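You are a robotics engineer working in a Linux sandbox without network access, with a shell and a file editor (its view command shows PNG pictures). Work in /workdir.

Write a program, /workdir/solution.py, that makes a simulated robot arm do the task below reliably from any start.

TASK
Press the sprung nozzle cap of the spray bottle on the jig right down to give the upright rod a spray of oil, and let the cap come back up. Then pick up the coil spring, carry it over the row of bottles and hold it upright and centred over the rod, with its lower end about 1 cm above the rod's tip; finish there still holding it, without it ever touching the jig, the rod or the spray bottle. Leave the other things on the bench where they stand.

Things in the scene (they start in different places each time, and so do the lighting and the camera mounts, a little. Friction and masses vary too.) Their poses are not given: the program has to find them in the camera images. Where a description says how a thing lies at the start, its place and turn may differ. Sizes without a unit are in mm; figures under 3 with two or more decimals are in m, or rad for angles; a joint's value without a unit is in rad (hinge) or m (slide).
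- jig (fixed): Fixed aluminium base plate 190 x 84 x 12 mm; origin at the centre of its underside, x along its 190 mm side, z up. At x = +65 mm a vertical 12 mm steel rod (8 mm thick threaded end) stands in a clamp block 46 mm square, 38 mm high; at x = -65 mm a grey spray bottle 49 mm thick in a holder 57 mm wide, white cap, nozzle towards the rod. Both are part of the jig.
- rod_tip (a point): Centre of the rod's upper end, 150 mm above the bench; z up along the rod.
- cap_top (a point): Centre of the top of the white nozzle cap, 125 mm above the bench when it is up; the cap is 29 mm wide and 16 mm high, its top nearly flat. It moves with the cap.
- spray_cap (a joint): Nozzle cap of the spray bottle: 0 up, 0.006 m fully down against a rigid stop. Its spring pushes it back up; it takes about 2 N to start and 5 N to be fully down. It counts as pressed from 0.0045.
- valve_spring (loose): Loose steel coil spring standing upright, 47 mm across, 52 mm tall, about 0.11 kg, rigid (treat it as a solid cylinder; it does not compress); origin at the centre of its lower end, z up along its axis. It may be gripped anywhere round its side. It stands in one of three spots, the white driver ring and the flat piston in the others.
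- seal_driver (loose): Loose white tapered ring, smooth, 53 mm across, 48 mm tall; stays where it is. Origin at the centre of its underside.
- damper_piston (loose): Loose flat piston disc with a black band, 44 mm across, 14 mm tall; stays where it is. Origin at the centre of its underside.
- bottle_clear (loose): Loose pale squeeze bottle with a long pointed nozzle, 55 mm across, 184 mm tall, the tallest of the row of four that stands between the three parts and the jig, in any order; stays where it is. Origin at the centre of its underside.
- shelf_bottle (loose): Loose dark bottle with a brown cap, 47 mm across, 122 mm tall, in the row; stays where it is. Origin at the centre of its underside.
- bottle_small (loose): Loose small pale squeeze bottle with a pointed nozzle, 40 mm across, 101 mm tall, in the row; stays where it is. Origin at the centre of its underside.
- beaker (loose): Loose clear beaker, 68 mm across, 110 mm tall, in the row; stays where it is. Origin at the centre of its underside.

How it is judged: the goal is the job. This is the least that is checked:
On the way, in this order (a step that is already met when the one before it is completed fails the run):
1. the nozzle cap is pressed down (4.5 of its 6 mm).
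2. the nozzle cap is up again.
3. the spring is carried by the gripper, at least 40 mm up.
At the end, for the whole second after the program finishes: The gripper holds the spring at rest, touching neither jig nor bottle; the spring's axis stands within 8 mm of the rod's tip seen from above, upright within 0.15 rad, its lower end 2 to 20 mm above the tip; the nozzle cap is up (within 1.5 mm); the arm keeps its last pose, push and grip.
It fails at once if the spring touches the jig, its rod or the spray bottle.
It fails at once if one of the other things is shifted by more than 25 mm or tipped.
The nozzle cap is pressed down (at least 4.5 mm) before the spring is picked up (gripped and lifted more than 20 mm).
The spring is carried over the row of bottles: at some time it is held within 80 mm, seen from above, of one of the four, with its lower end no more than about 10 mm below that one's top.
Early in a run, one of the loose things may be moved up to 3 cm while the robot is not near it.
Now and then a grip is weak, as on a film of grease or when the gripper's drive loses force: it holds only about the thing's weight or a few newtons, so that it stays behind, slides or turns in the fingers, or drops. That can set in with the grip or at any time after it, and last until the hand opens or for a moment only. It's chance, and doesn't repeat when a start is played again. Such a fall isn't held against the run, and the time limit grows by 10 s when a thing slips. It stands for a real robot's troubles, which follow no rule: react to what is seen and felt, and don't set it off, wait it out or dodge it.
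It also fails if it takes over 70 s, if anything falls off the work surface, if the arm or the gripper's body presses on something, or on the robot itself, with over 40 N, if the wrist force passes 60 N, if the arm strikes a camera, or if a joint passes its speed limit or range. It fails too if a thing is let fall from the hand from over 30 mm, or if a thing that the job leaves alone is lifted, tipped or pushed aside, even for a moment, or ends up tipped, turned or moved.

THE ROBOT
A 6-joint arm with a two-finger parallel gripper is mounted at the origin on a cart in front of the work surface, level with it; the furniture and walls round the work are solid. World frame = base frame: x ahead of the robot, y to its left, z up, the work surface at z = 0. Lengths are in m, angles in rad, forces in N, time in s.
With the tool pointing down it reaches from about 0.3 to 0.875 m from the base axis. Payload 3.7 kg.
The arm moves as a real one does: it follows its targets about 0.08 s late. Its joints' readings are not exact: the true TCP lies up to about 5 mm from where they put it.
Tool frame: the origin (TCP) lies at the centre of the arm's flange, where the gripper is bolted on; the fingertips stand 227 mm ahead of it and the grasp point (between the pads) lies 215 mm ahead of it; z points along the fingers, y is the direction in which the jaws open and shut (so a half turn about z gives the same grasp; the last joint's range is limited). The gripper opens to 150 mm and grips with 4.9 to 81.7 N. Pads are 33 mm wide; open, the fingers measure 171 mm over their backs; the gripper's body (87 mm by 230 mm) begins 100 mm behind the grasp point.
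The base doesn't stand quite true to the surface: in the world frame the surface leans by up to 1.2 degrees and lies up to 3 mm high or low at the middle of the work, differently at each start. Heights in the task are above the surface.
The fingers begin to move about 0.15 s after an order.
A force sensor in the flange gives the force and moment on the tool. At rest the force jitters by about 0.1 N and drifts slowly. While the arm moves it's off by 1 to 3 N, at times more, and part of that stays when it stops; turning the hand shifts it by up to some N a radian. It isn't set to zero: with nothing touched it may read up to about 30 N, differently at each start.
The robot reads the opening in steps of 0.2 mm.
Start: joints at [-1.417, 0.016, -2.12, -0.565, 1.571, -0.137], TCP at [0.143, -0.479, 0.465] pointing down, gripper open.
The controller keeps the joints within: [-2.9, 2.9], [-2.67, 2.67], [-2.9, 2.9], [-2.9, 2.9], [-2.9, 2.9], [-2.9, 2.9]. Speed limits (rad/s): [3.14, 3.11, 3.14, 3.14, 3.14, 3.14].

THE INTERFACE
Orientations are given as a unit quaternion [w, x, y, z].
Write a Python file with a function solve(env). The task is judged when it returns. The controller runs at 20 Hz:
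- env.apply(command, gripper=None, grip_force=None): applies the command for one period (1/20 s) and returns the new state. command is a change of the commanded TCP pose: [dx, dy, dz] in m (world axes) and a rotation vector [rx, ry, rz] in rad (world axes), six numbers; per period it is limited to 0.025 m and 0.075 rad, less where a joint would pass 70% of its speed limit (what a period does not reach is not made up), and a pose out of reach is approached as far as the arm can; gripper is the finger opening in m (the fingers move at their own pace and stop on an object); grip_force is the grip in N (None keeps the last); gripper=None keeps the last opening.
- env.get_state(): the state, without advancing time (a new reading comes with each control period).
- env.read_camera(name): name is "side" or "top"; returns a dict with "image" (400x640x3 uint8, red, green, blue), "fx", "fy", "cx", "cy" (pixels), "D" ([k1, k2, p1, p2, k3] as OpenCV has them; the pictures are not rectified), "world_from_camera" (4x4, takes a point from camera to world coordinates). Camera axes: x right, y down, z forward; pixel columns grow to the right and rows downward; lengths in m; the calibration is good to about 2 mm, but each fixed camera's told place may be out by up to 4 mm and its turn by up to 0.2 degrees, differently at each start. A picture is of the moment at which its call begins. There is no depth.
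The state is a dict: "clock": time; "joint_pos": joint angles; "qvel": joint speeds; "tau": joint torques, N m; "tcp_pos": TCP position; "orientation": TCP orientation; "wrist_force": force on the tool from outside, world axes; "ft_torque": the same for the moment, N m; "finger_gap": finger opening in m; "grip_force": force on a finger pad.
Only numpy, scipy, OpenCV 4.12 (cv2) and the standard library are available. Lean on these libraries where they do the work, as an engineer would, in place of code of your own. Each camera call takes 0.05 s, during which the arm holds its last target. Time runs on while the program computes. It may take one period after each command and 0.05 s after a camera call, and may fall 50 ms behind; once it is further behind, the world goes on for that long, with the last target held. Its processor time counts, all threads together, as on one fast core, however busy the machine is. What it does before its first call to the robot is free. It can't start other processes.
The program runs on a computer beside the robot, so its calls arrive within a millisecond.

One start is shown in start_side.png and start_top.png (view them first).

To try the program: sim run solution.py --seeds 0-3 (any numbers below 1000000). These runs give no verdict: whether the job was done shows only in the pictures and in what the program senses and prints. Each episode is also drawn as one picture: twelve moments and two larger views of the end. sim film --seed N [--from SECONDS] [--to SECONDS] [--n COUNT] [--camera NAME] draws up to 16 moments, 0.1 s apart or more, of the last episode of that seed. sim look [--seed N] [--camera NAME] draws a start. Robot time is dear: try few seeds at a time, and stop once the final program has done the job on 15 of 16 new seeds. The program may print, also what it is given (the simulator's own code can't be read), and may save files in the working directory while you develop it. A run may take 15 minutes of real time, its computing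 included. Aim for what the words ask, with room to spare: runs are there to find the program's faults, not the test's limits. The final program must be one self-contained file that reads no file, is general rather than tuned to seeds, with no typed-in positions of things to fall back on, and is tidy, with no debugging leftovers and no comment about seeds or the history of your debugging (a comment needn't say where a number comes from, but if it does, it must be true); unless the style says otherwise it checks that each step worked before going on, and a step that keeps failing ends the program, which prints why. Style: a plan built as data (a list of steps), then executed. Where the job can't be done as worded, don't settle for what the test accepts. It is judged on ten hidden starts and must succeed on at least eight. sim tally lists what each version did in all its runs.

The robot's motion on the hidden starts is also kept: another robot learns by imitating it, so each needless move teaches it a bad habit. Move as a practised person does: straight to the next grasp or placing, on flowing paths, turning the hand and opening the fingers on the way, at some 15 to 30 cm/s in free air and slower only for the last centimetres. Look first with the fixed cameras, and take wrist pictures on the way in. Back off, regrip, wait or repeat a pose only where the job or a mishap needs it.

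View /workdir/start_side.png

View /workdir/start_top.png

```bash
cd /workdir; ls -la; sim --help; sim run --help; sim look --help; sim film --help; nproc; python3 -V
```

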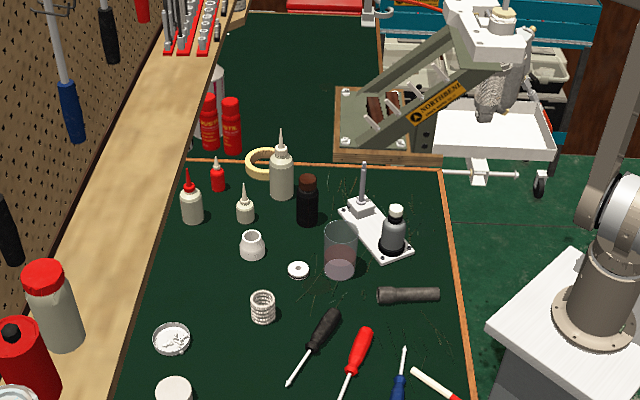

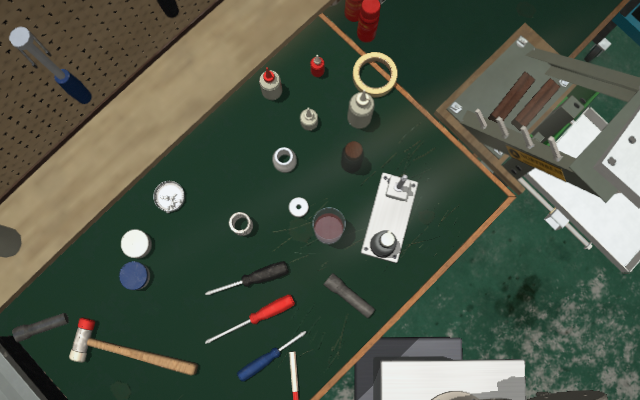

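```text
total 744
drwxr-xr-x  3 agent agent   4096 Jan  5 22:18 .
drwxr-xr-x 23 root  root    4096 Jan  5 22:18 ..
drwxr-xr-x  2 agent agent   4096 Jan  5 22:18 pics
-rw-r--r--  1 agent agent 420000 Jan  1  1970 start_side.png
-rw-r--r--  1 agent agent 323875 Jan  1  1970 start_top.png
usage: sim [-h] {run,look,film,tally} ...

positional arguments:
  {run,look,film,tally}

options:
  -h, --help            show this help message and exit
usage: sim run [-h] [--seeds SEEDS] [--film] program

positional arguments:
  program

options:
  -h, --help     show this help message and exit
  --seeds SEEDS
  --film
usage: sim look [-h] [--seed SEED] [--camera CAMERA]

options:
  -h, --help       show this help message and exit
  --seed SEED
  --camera CAMERA
usage: sim film [-h] [--seed SEED] [--from START] [--to STOP] [--n N]
                [--camera CAMERA]

options:
  -h, --help       show this help message and exit
  --seed SEED
  --from START
  --to STOP
  --n N
  --camera CAMERA
4
Python 3.13.15
```

```bash
cd /workdir; for s in 1 2 3; do sim look --seed $s; done; ls pics
cat > grab.py <<'E'
import numpy as np, cv2, pickle, time
def solve(env):
    d={n:env.read_camera(n) for n in ("side","top")}
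    d2={n:env.read_camera(n) for n in ("side","top")}
    st=env.get_state()
    print(st)
    for n in d:
        print({k:v for k,v in d[n].items() if k!='image'})
        print('noise',np.std(d[n]['image'].astype(float)-d2[n]['image']))
    pickle.dump((d,st),open('data/g_%d.pkl'%(time.time()*1000),'wb'))
E
mkdir -p data; time sim run grab.py --seeds 0; ls data pics
```

```text
picture: /workdir/pics/look_1.png
picture: /workdir/pics/look_2.png
picture: /workdir/pics/look_3.png
look_1.png
look_2.png
look_3.png
seed 0: ran (1.5 s)
  peaks (forces smoothed over 0.04 s; joint_speed as a share of its limit): {'wrist_N': 0.03, 'joint_speed': 0.0}
  printed:
    {'clock': 0.2, 'joint_pos': array([-1.41679611,  0.01639933, -2.11960934, -0.56427012,  1.57080471,
           -0.13679961]), 'qvel': array([ 0.00077349,  0.00033686,  0.00057909,  0.00096742, -0.0001291 ,
            0.002475  ]), 'tau': array([-7.05979921e-02, -1.70398009e+01,  1.83476696e+01, -4.78619892e+00,
           -5.40382709e-03, -1.68587616e-02]), 'tcp_pos': array([ 0.14338749, -0.47903429,  0.46508061]), 'orientation': array([-3.33237378e-04,  8.02096713e-01, -5.97193973e-01, -3.33041376e-04]), 'wrist_force': array([ 2.27010856,  4.11433251, -7.1553385 ]), 'ft_torque': array([ 0.13822849, -0.02005784,  0.05662523]), 'grip_force': 0.0, 'finger_gap': 0.149919}
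    {'fx': 669.8679368149302, 'fy': 669.8679368149302, 'cx': 316.34657716533115, 'cy': 196.70551501435523, 'D': array([-0.17519374,  0.        ,  0.        ,  0.        ,  0.        ]), 'world_from_camera': array([[-0.70213803, -0.45855495,  0.54472888, -0.22849097],
           [-0.71174561,  0.47401884, -0.51838628,  0.95072343],
           [-0.02050315, -0.75168711, -0.65920112,  0.99029827],
           [ 0.        ,  0.        ,  0.        ,  1.        ]])}
    noise 1.7773132771178128
    {'fx': 632.3248021284368, 'fy': 632.3248021284368, 'cx': 324.13013408294125, 'cy': 197.70120865616823, 'D': array([-0.12353603,  0.        ,  0.        ,  0.        ,  0.        ]), 'world_from_camera': array([[ 0.0039905 , -0.98066236,  0.19566659,  0.25727848],
           [-0.99995606, -0.00225347,  0.00909932,  0.27936934],
           [-0.00848243, -0.1956943 , -0.98062826,  1.40284106],
           [ 0.        ,  0.        ,  0.        ,  1.        ]])}
    noise 0.6957144070767779
1 run
data:
g_1799187753472.pkl

pics:
look_1.png
look_2.png
look_3.png

real	0m3.706s
user	0m0.026s
sys	0m0.004s
```

View /workdir/pics/look_1.png

View /workdir/pics/look_2.png

View /workdir/pics/look_3.png

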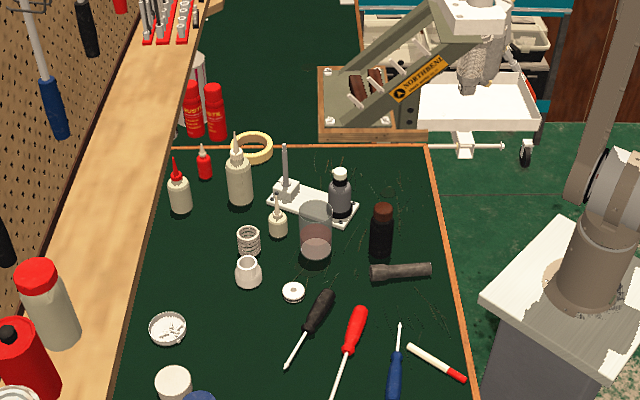

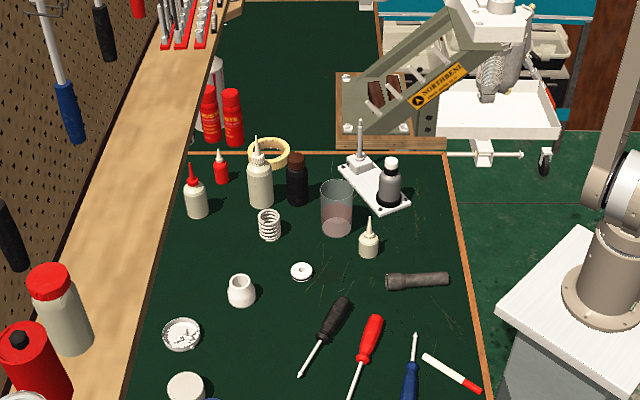

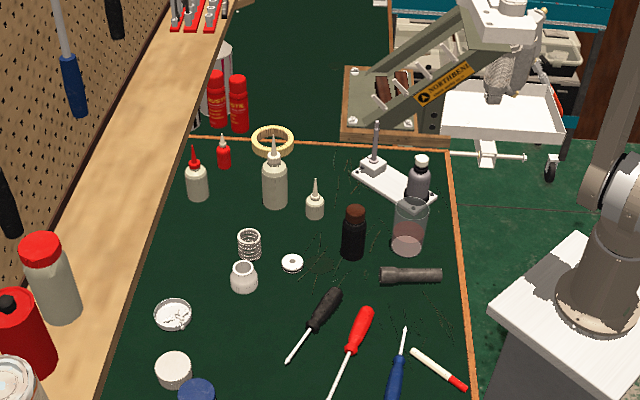

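```bash
cd /workdir; cat > grab.py <<'E'
import pickle
def solve(env):
    d={n:env.read_camera(n) for n in ("side","top")}
    pickle.dump(d,open('data/last.pkl','wb'))
E
rm data/*; for s in $(seq 0 19); do sim run grab.py --seeds $s >/dev/null; mv data/last.pkl data/s$s.pkl; done; ls data pics
cat > common.py <<'E'
import numpy as np, cv2, pickle
def load(s): return pickle.load(open(f'data/s{s}.pkl','rb'))
def proj(c,P):
    T=c['world_from_camera']; q=(np.asarray(P,float)-T[:3,3])@T[:3,:3]
    x=q[...,:2]/q[...,2:]; r2=(x**2).sum(-1,keepdims=True)
    x=x*(1+c['D'][0]*r2)
    return x*[c['fx'],c['fy']]+[c['cx'],c['cy']]
E
cat > v.py <<'E'
from common import *
for n,(w,h) in (('top',(300,260)),('side',(300,260))):
    t=[]
    for s in range(20):
        c=load(s)[n]; u=proj(c,[0.55,0.29,0.04]).astype(int)
        im=cv2.getRectSubPix(c['image'][...,::-1].copy(),(w,h),(float(u[0]),float(u[1])))
        cv2.putText(im,str(s),(5,20),0,.7,(0,255,255),2);t.append(im)
        print(n,c['world_from_camera'][:3,3].round(3),c['D'],round(c['fx']))
    cv2.imwrite(f'pics/m_{n}.png',np.vstack([np.hstack(t[i:i+5]) for i in range(0,20,5)]))
c=load(0)['top']
X,Y=np.meshgrid(np.arange(1.1,0,-.001),np.arange(.9,-.3,-.001),indexing='ij')
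m=proj(c,np.stack([X,Y,0*X],-1)).astype('f4')
o=cv2.remap(c['image'][...,::-1].copy(),m,None,cv2.INTER_CUBIC)
for i in range(0,1200,100):
    cv2.line(o,(i,0),(i,1100),(120,120,0));cv2.line(o,(0,i),(1200,i),(120,120,0))
    cv2.putText(o,'y%.1f'%(.9-i/1e3),(i,12),0,.45,(0,255,255));cv2.putText(o,'x%.1f'%(1.1-i/1e3),(0,i),0,.45,(0,255,255))
cv2.imwrite('pics/ortho.png',o)
E
python3 v.py
```

View /workdir/pics/m_top.png

View /workdir/pics/m_side.png

View /workdir/pics/ortho.png

```text
data:
s0.pkl
s1.pkl
s10.pkl
s11.pkl
s12.pkl
s13.pkl
s14.pkl
s15.pkl
s16.pkl
s17.pkl
s18.pkl
s19.pkl
s2.pkl
s3.pkl
s4.pkl
s5.pkl
s6.pkl
s7.pkl
s8.pkl
s9.pkl

pics:
look_1.png
look_2.png
look_3.png
top [0.257 0.279 1.403] [-0.12353603  0.          0.          0.          0.        ] 632
top [0.282 0.285 1.401] [-0.12353603  0.          0.          0.          0.        ] 632
top [0.239 0.257 1.422] [-0.12353603  0.          0.          0.          0.        ] 632
top [0.231 0.268 1.411] [-0.12353603  0.          0.          0.          0.        ] 632
top [0.277 0.287 1.4  ] [-0.12353603  0.          0.          0.          0.        ] 632
top [0.235 0.258 1.423] [-0.12353603  0.          0.          0.          0.        ] 632
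top [0.264 0.258 1.429] [-0.12353603  0.          0.          0.          0.        ] 632
top [0.248 0.271 1.392] [-0.12353603  0.          0.          0.          0.        ] 632
top [0.243 0.292 1.415] [-0.12353603  0.          0.          0.          0.        ] 632
top [0.25  0.287 1.423] [-0.12353603  0.          0.          0.          0.        ] 632
top [0.267 0.269 1.432] [-0.12353603  0.          0.          0.          0.        ] 632
top [0.226 0.29  1.389] [-0.12353603  0.          0.          0.          0.        ] 632
top [0.222 0.288 1.424] [-0.12353603  0.          0.          0.          0.        ] 632
top [0.275 0.26  1.405] [-0.12353603  0.          0.          0.          0.        ] 632
top [0.222 0.287 1.391] [-0.12353603  0.          0.          0.          0.        ] 632
top [0.232 0.246 1.389] [-0.12353603  0.          0.          0.          0.        ] 632
top [0.238 0.289 1.428] [-0.12353603  0.          0.          0.          0.        ] 632
top [0.25  0.268 1.392] [-0.12353603  0.          0.          0.          0.        ] 632
top [0.205 0.266 1.418] [-0.12353603  0.          0.          0.          0.        ] 632
top [0.223 0.258 1.42 ] [-0.12353603  0.          0.          0.          0.        ] 632
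side [-0.228  0.951  0.99 ] [-0.17519374  0.          0.          0.          0.        ] 670
side [-0.195  0.968  1.014] [-0.17519374  0.          0.          0.          0.        ] 670
side [-0.21   0.947  1.004] [-0.17519374  0.          0.          0.          0.        ] 670
side [-0.249  0.952  0.981] [-0.17519374  0.          0.          0.          0.        ] 670
side [-0.21   0.972  1.012] [-0.17519374  0.          0.          0.          0.        ] 670
side [-0.199  0.94   0.998] [-0.17519374  0.          0.          0.          0.        ] 670
side [-0.211  0.951  1.017] [-0.17519374  0.          0.          0.          0.        ] 670
side [-0.236  0.926  0.978] [-0.17519374  0.          0.          0.          0.        ] 670
side [-0.193  0.973  0.999] [-0.17519374  0.          0.          0.          0.        ] 670
side [-0.196  0.948  0.991] [-0.17519374  0.          0.          0.          0.        ] 670
side [-0.201  0.973  0.995] [-0.17519374  0.          0.          0.          0.        ] 670
side [-0.232  0.966  0.97 ] [-0.17519374  0.          0.          0.          0.        ] 670
side [-0.218  0.958  0.983] [-0.17519374  0.          0.          0.          0.        ] 670
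side [-0.19   0.939  0.994] [-0.17519374  0.          0.          0.          0.        ] 670
side [-0.205  0.983  0.972] [-0.17519374  0.          0.          0.          0.        ] 670
side [-0.2    0.928  1.002] [-0.17519374  0.          0.          0.          0.        ] 670
side [-0.192  0.962  0.996] [-0.17519374  0.          0.          0.          0.        ] 670
side [-0.222  0.926  1.006] [-0.17519374  0.          0.          0.          0.        ] 670
side [-0.24   0.955  1.005] [-0.17519374  0.          0.          0.          0.        ] 670
side [-0.233  0.966  0.981] [-0.17519374  0.          0.          0.          0.        ] 670
```

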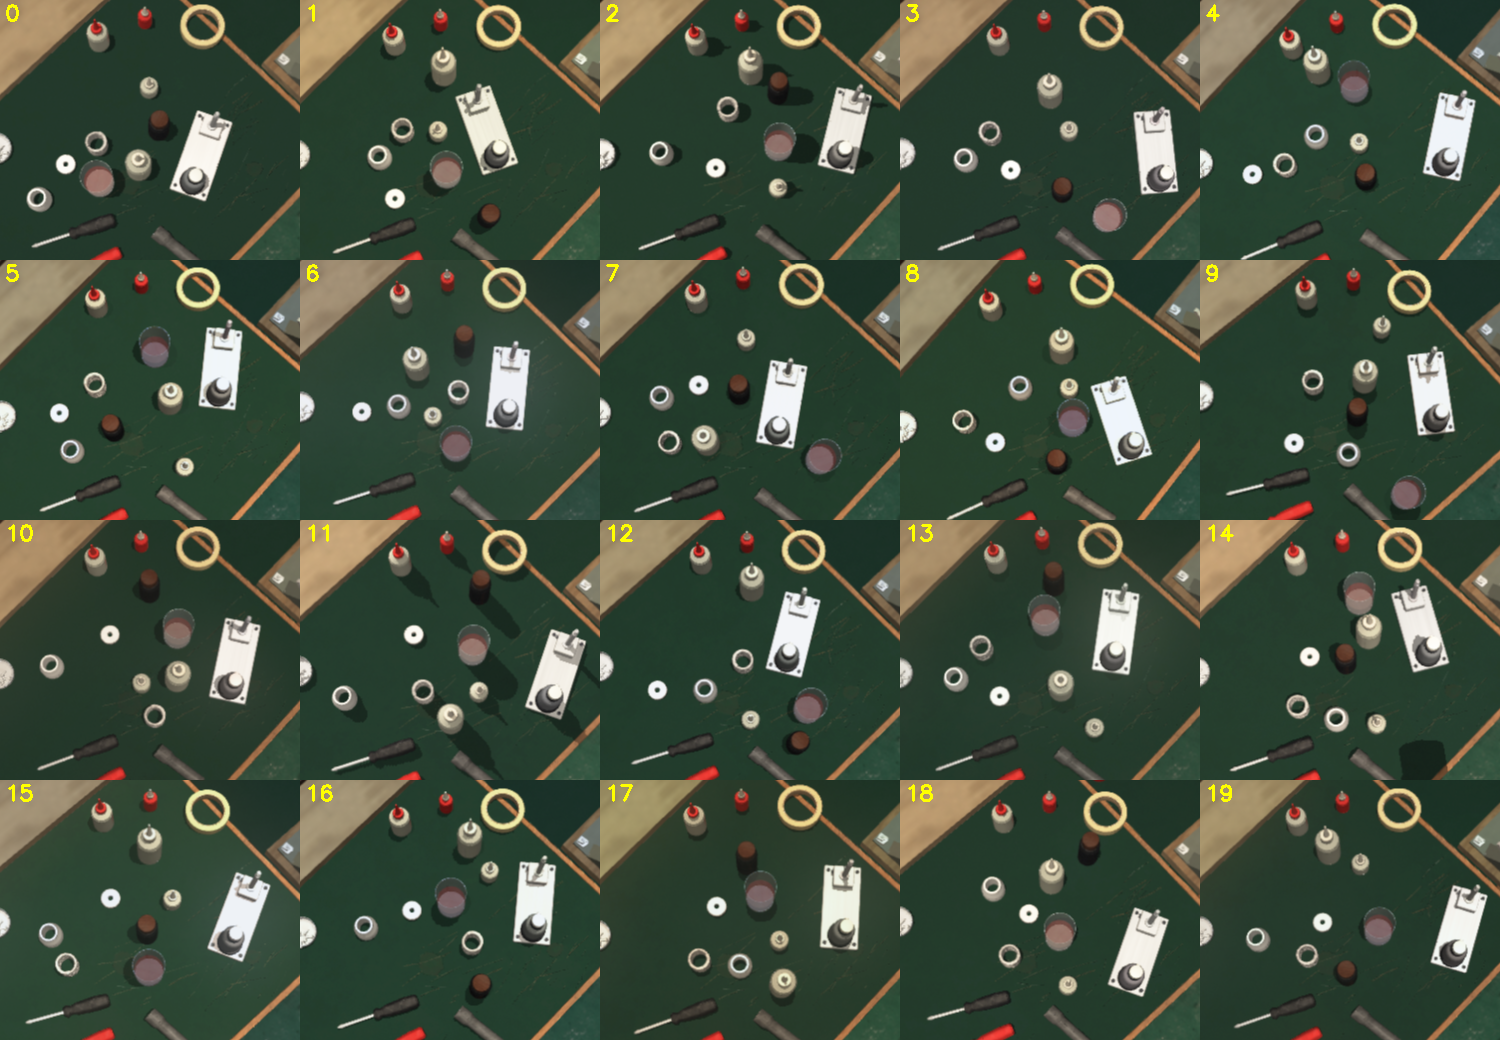

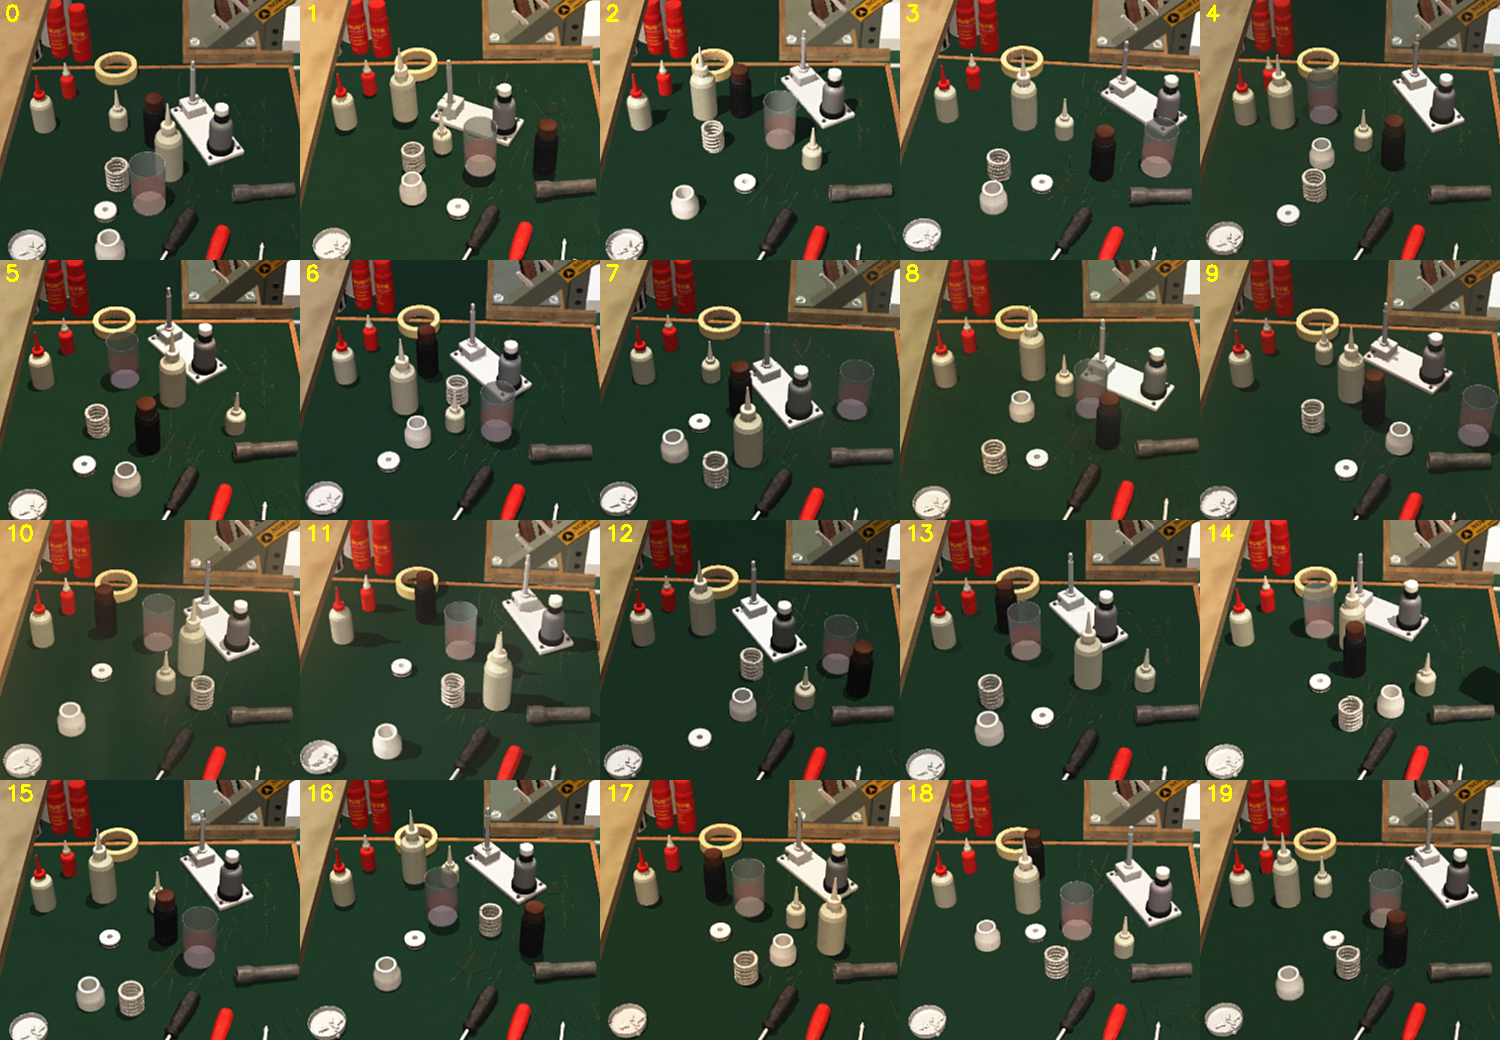

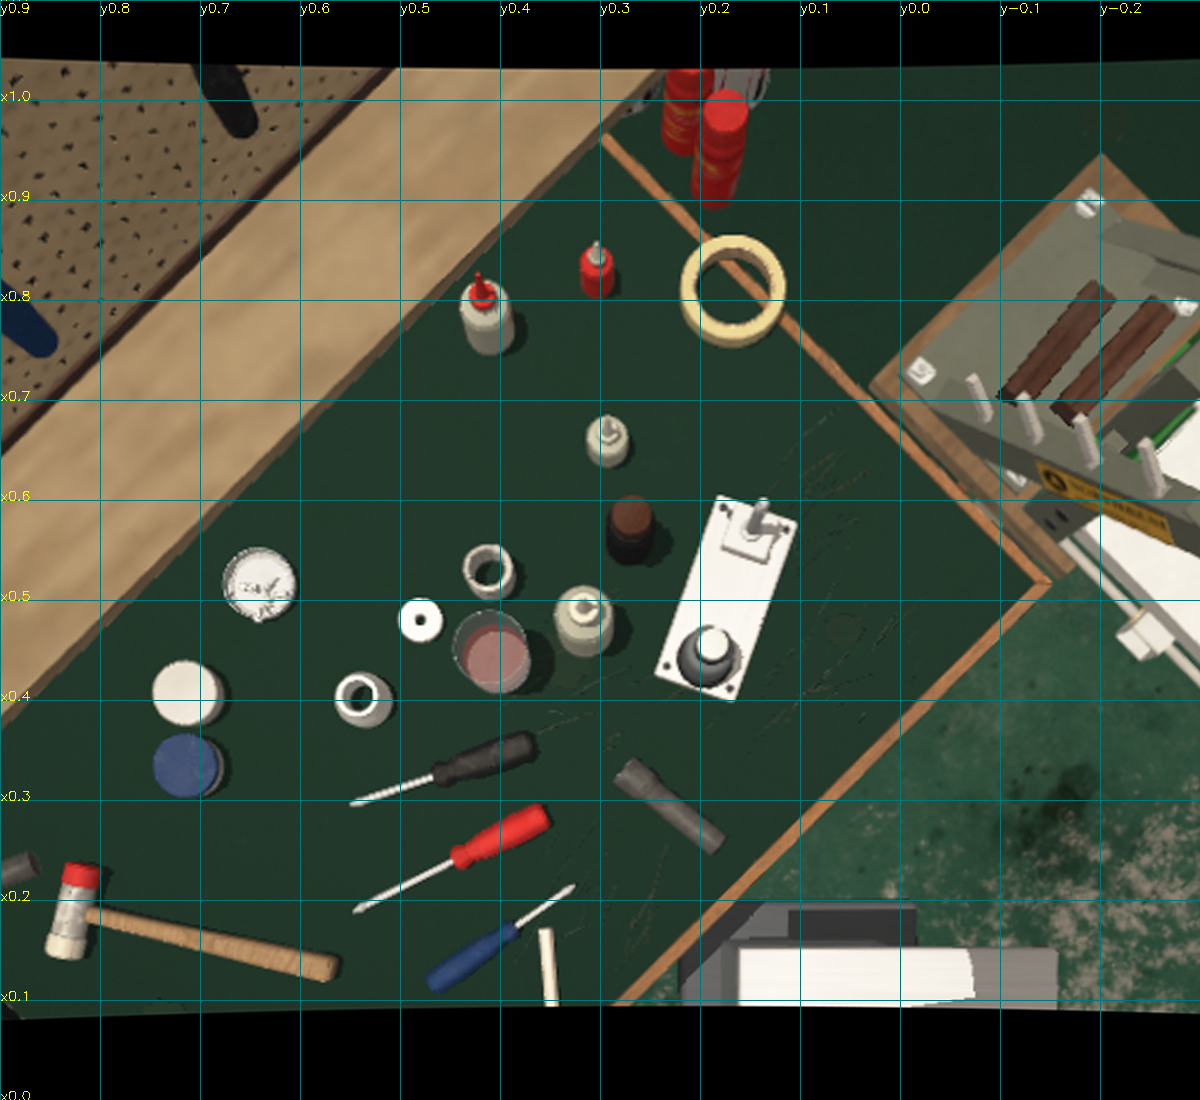

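```bash
cd /workdir; cat > v.py <<'E'
from common import *
t=[]
for s in (2,11):
  r=[]
  for n in ('top','side'):
    c=load(s)[n]; u=proj(c,[0.55,0.30,0.05]).astype(int)
    im=c['image'][u[1]-95:u[1]+105,u[0]-125:u[0]+135,::-1]
    r.append(cv2.resize(im,None,fx=6,fy=6,interpolation=cv2.INTER_CUBIC))
    cv2.imwrite(f'pics/z_{s}{n}.png',r[-1])
d=load(0)
cv2.imwrite('pics/press.png',np.hstack([cv2.resize(d['side']['image'][0:300,320:640,::-1],None,fx=3,fy=3,interpolation=2),cv2.resize(d['top']['image'][0:300,400:640,::-1],None,fx=3,fy=3,interpolation=2)]))
E
python3 v.py; sim look --seed 0 --camera foo
```

View /workdir/pics/z_2side.png

View /workdir/pics/z_2top.png

View /workdir/pics/press.png

```text
refused: cameras: side, top
```

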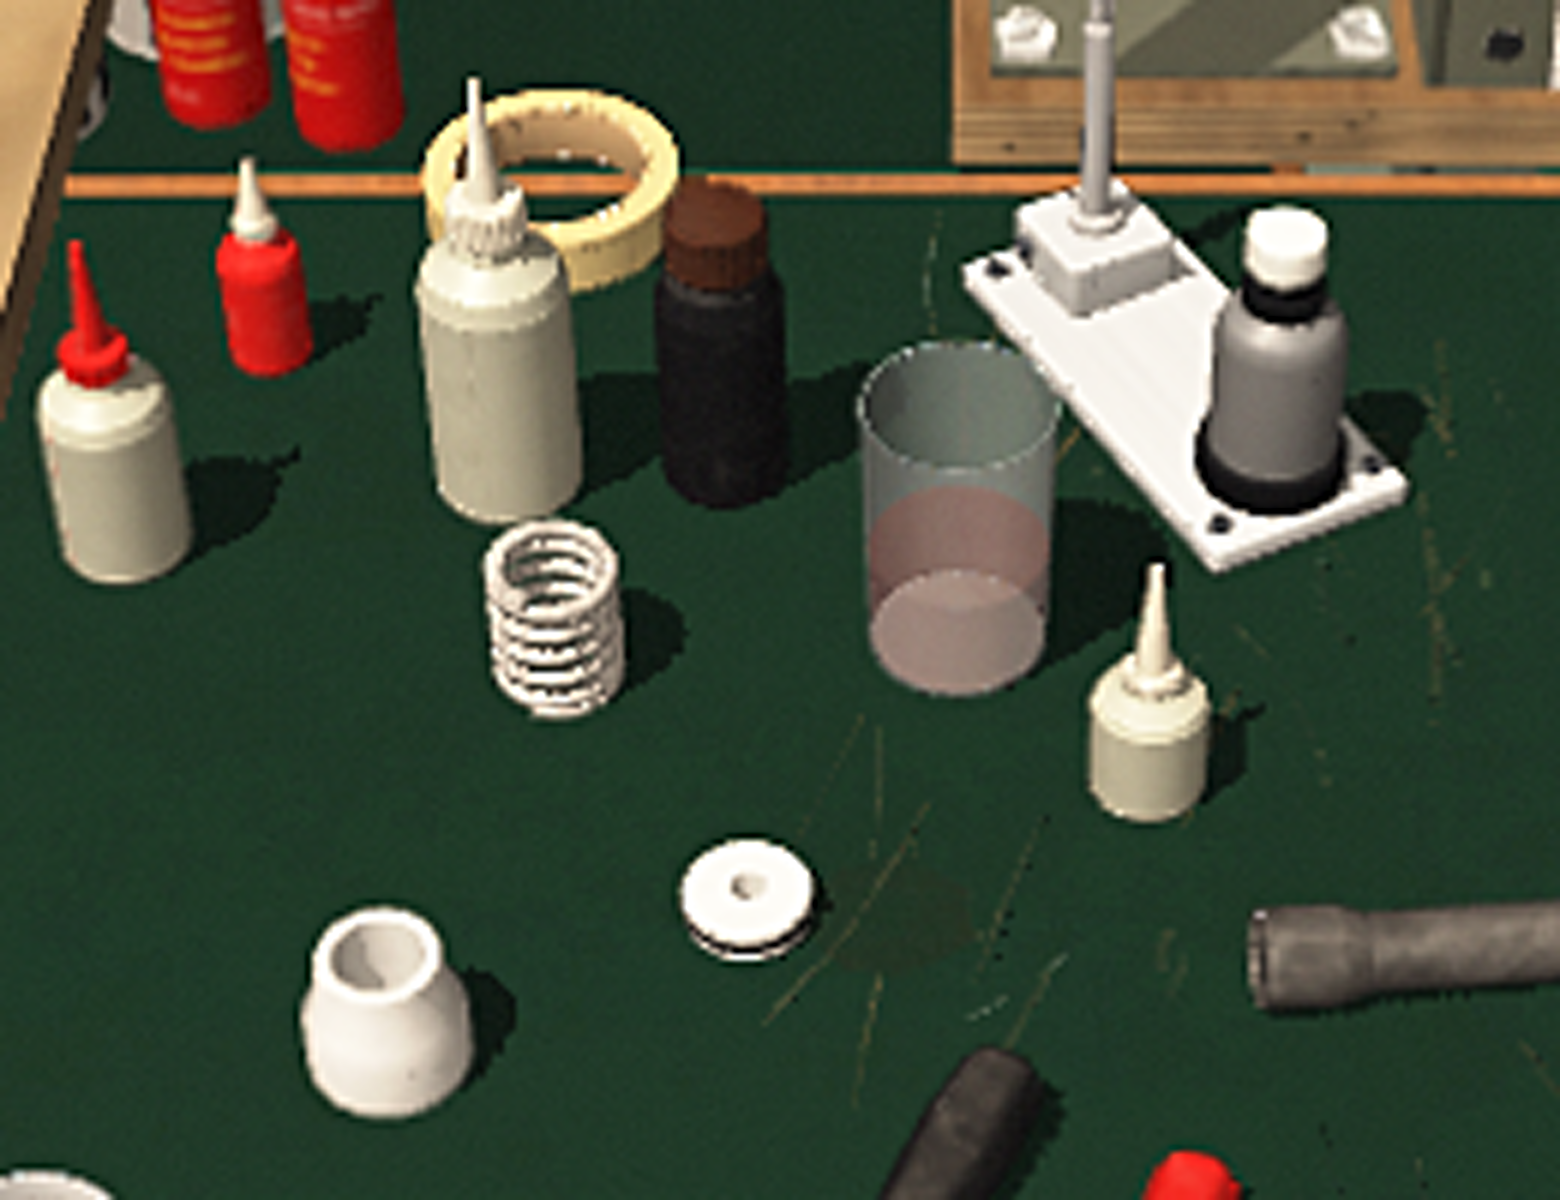

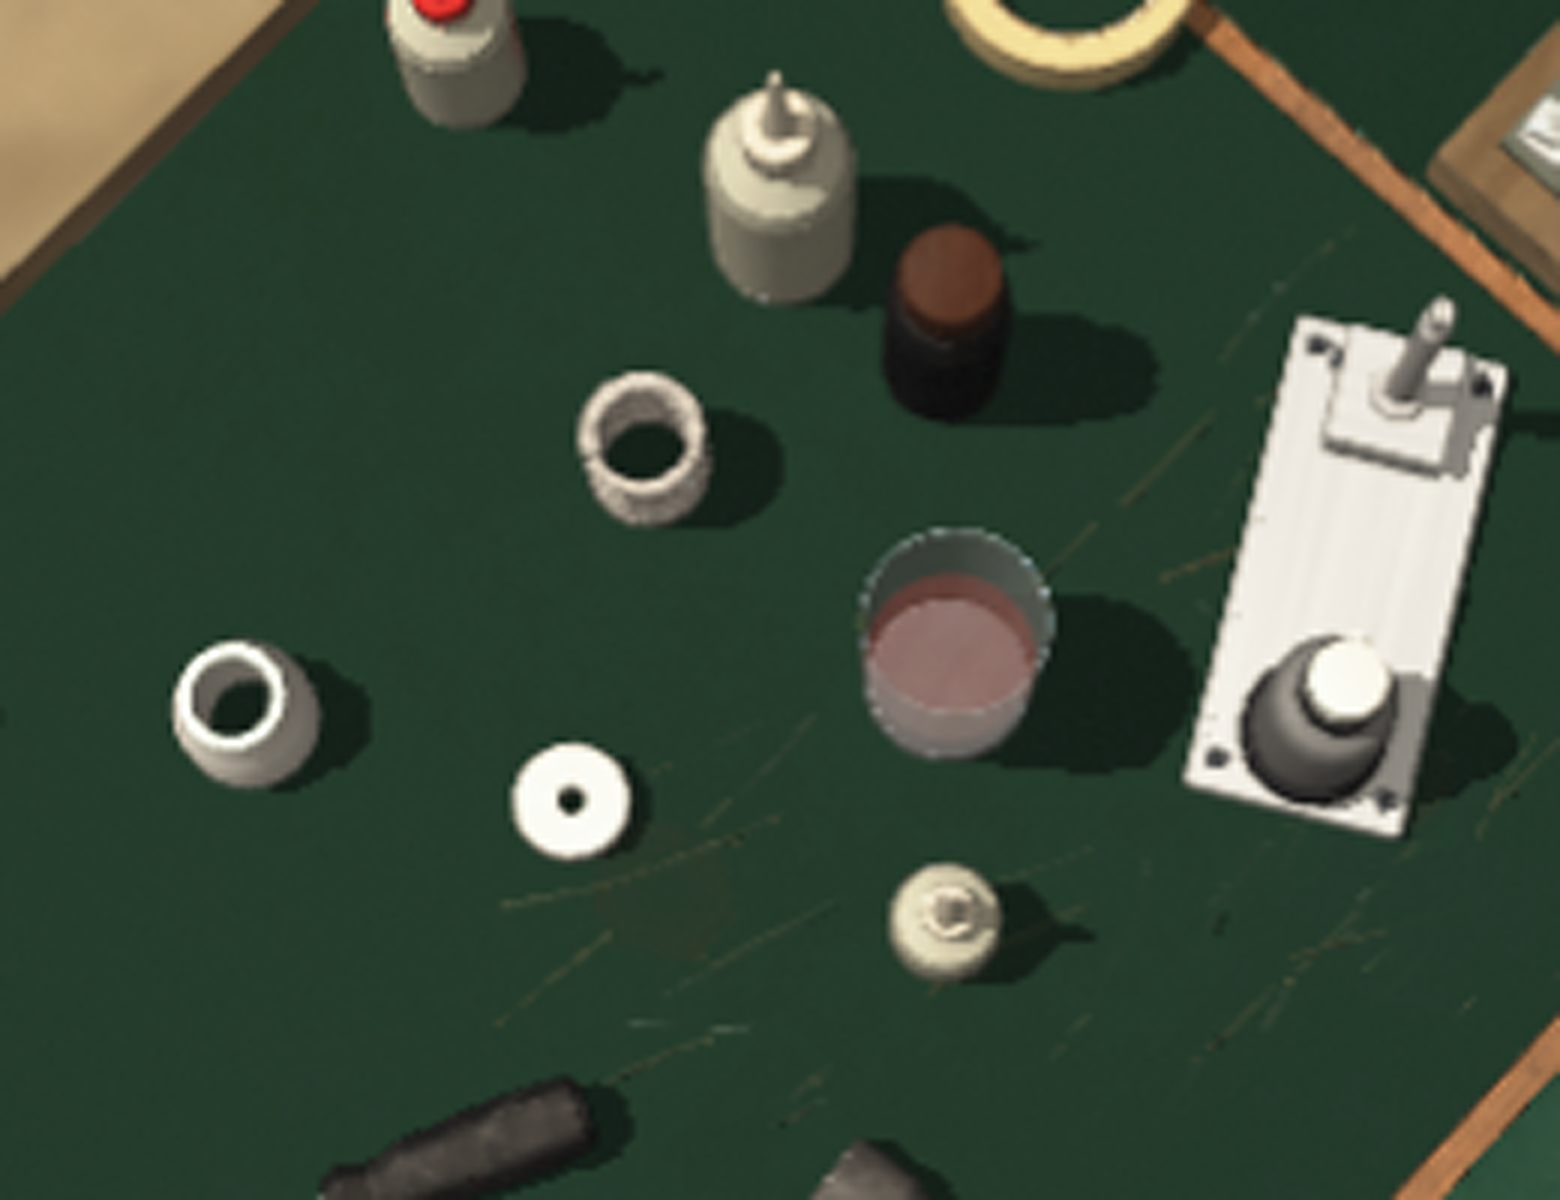

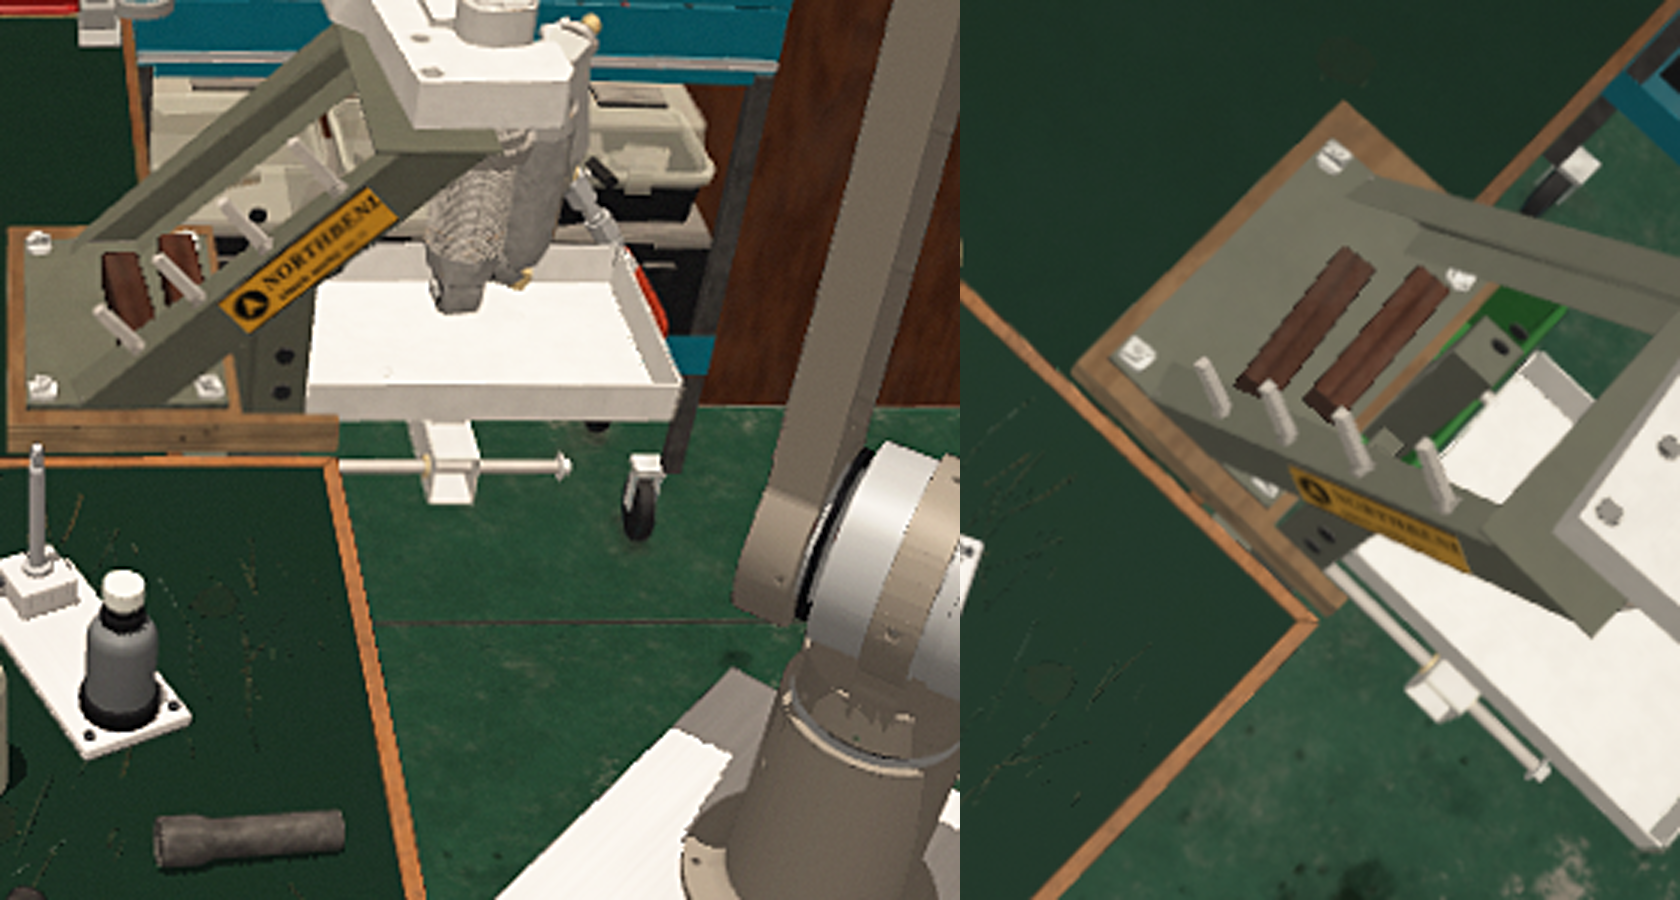

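```bash
cd /workdir; cat >> common.py <<'E'
def ray(c,u):
    K=np.array([[c['fx'],0,c['cx']],[0,c['fy'],c['cy']],[0,0,1]])
    x=cv2.undistortPoints(np.array(u,float).reshape(1,1,2),K,c['D']).ravel()
    T=c['world_from_camera']; d=T[:3,:3]@[*x,1]; return T[:3,3],d/np.linalg.norm(d)
def tri(d,us,ut):
    o1,d1=ray(d['side'],us);o2,d2=ray(d['top'],ut)
    t=np.linalg.lstsq(np.c_[d1,-d2],o2-o1,rcond=None)[0]
    a,b=o1+t[0]*d1,o2+t[1]*d2
    return ((a+b)/2).round(3),np.linalg.norm(a-b).round(4)
def atz(c,u,z):
    o,d=ray(c,u);return o+d*(z-o[2])/d[2]
E
cat > v.py <<'E'
from common import *
d=load(0)
S=lambda x,y:(x/3+320,y/3);T=lambda x,y:((x-960)/3+400,y/3)
for n,a,b in [('corner',(495,152),(1592,635)),('bolt',(432,72),(1608,511)),('whitec',(416,84),(1555,527)),('knee',(378,152),(1487,520)),('tray',(680,385),(1660,845)),('knob',(565,465),(1538,768)),('peg',(294,143),(1425,443))]:
    print(n,tri(d,S(*a),T(*b)))
for z in (.35,.4,.45): print(z,atz(d['side'],S(570,82),z),atz(d['side'],S(592,22),z),atz(d['side'],S(500,30),z))
for s in (0,1,2,5,7,9):
  c=load(s)['side'];print(proj(c,[[.143,-.479,.238],[.143,-.479,.465]]))
cv2.imwrite('pics/a.png',np.vstack([np.hstack([load(s)[n]['image'][...,::-1] for n in('side','top')]) for s in (4,9,15)]))
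E
python3 v.py
```

View /workdir/pics/a.png

```text
corner (array([ 0.463, -0.251,  0.251]), np.float64(0.0048))
bolt (array([ 0.531, -0.25 ,  0.294]), np.float64(0.0015))
whitec (array([ 0.519, -0.211,  0.302]), np.float64(0.0011))
knee (array([ 0.535, -0.192,  0.245]), np.float64(0.0042))
tray (array([ 0.343, -0.401,  0.019]), np.float64(0.0014))
knob (array([ 0.41 , -0.35 , -0.074]), np.float64(0.0044))
peg (array([ 0.585, -0.154,  0.249]), np.float64(0.003))
0.35 [ 0.39184071 -0.21179564  0.35      ] [ 0.43327147 -0.30859943  0.35      ] [ 0.47344052 -0.24603342  0.35      ]
0.4 [ 0.34339987 -0.12101615  0.4       ] [ 0.38159536 -0.21026067  0.4       ] [ 0.41862767 -0.15258034  0.4       ]
0.45 [ 0.29495903 -0.03023665  0.45      ] [ 0.32991926 -0.1119219   0.45      ] [ 0.36381482 -0.05912727  0.45      ]
[[655.15584011  72.72242878]
 [681.62038473 -18.97793691]]
[[648.02777172  73.1279489 ]
 [677.32357424 -16.02620965]]
[[674.32531689  72.94653048]
 [701.58965655 -18.68114886]]
[[670.13418893  59.58559565]
 [697.98838039 -32.605366  ]]
[[671.82157115  87.34069015]
 [702.08436328  -5.14416282]]
[[684.47702702  92.61594494]
 [719.24303944   2.74444388]]
```

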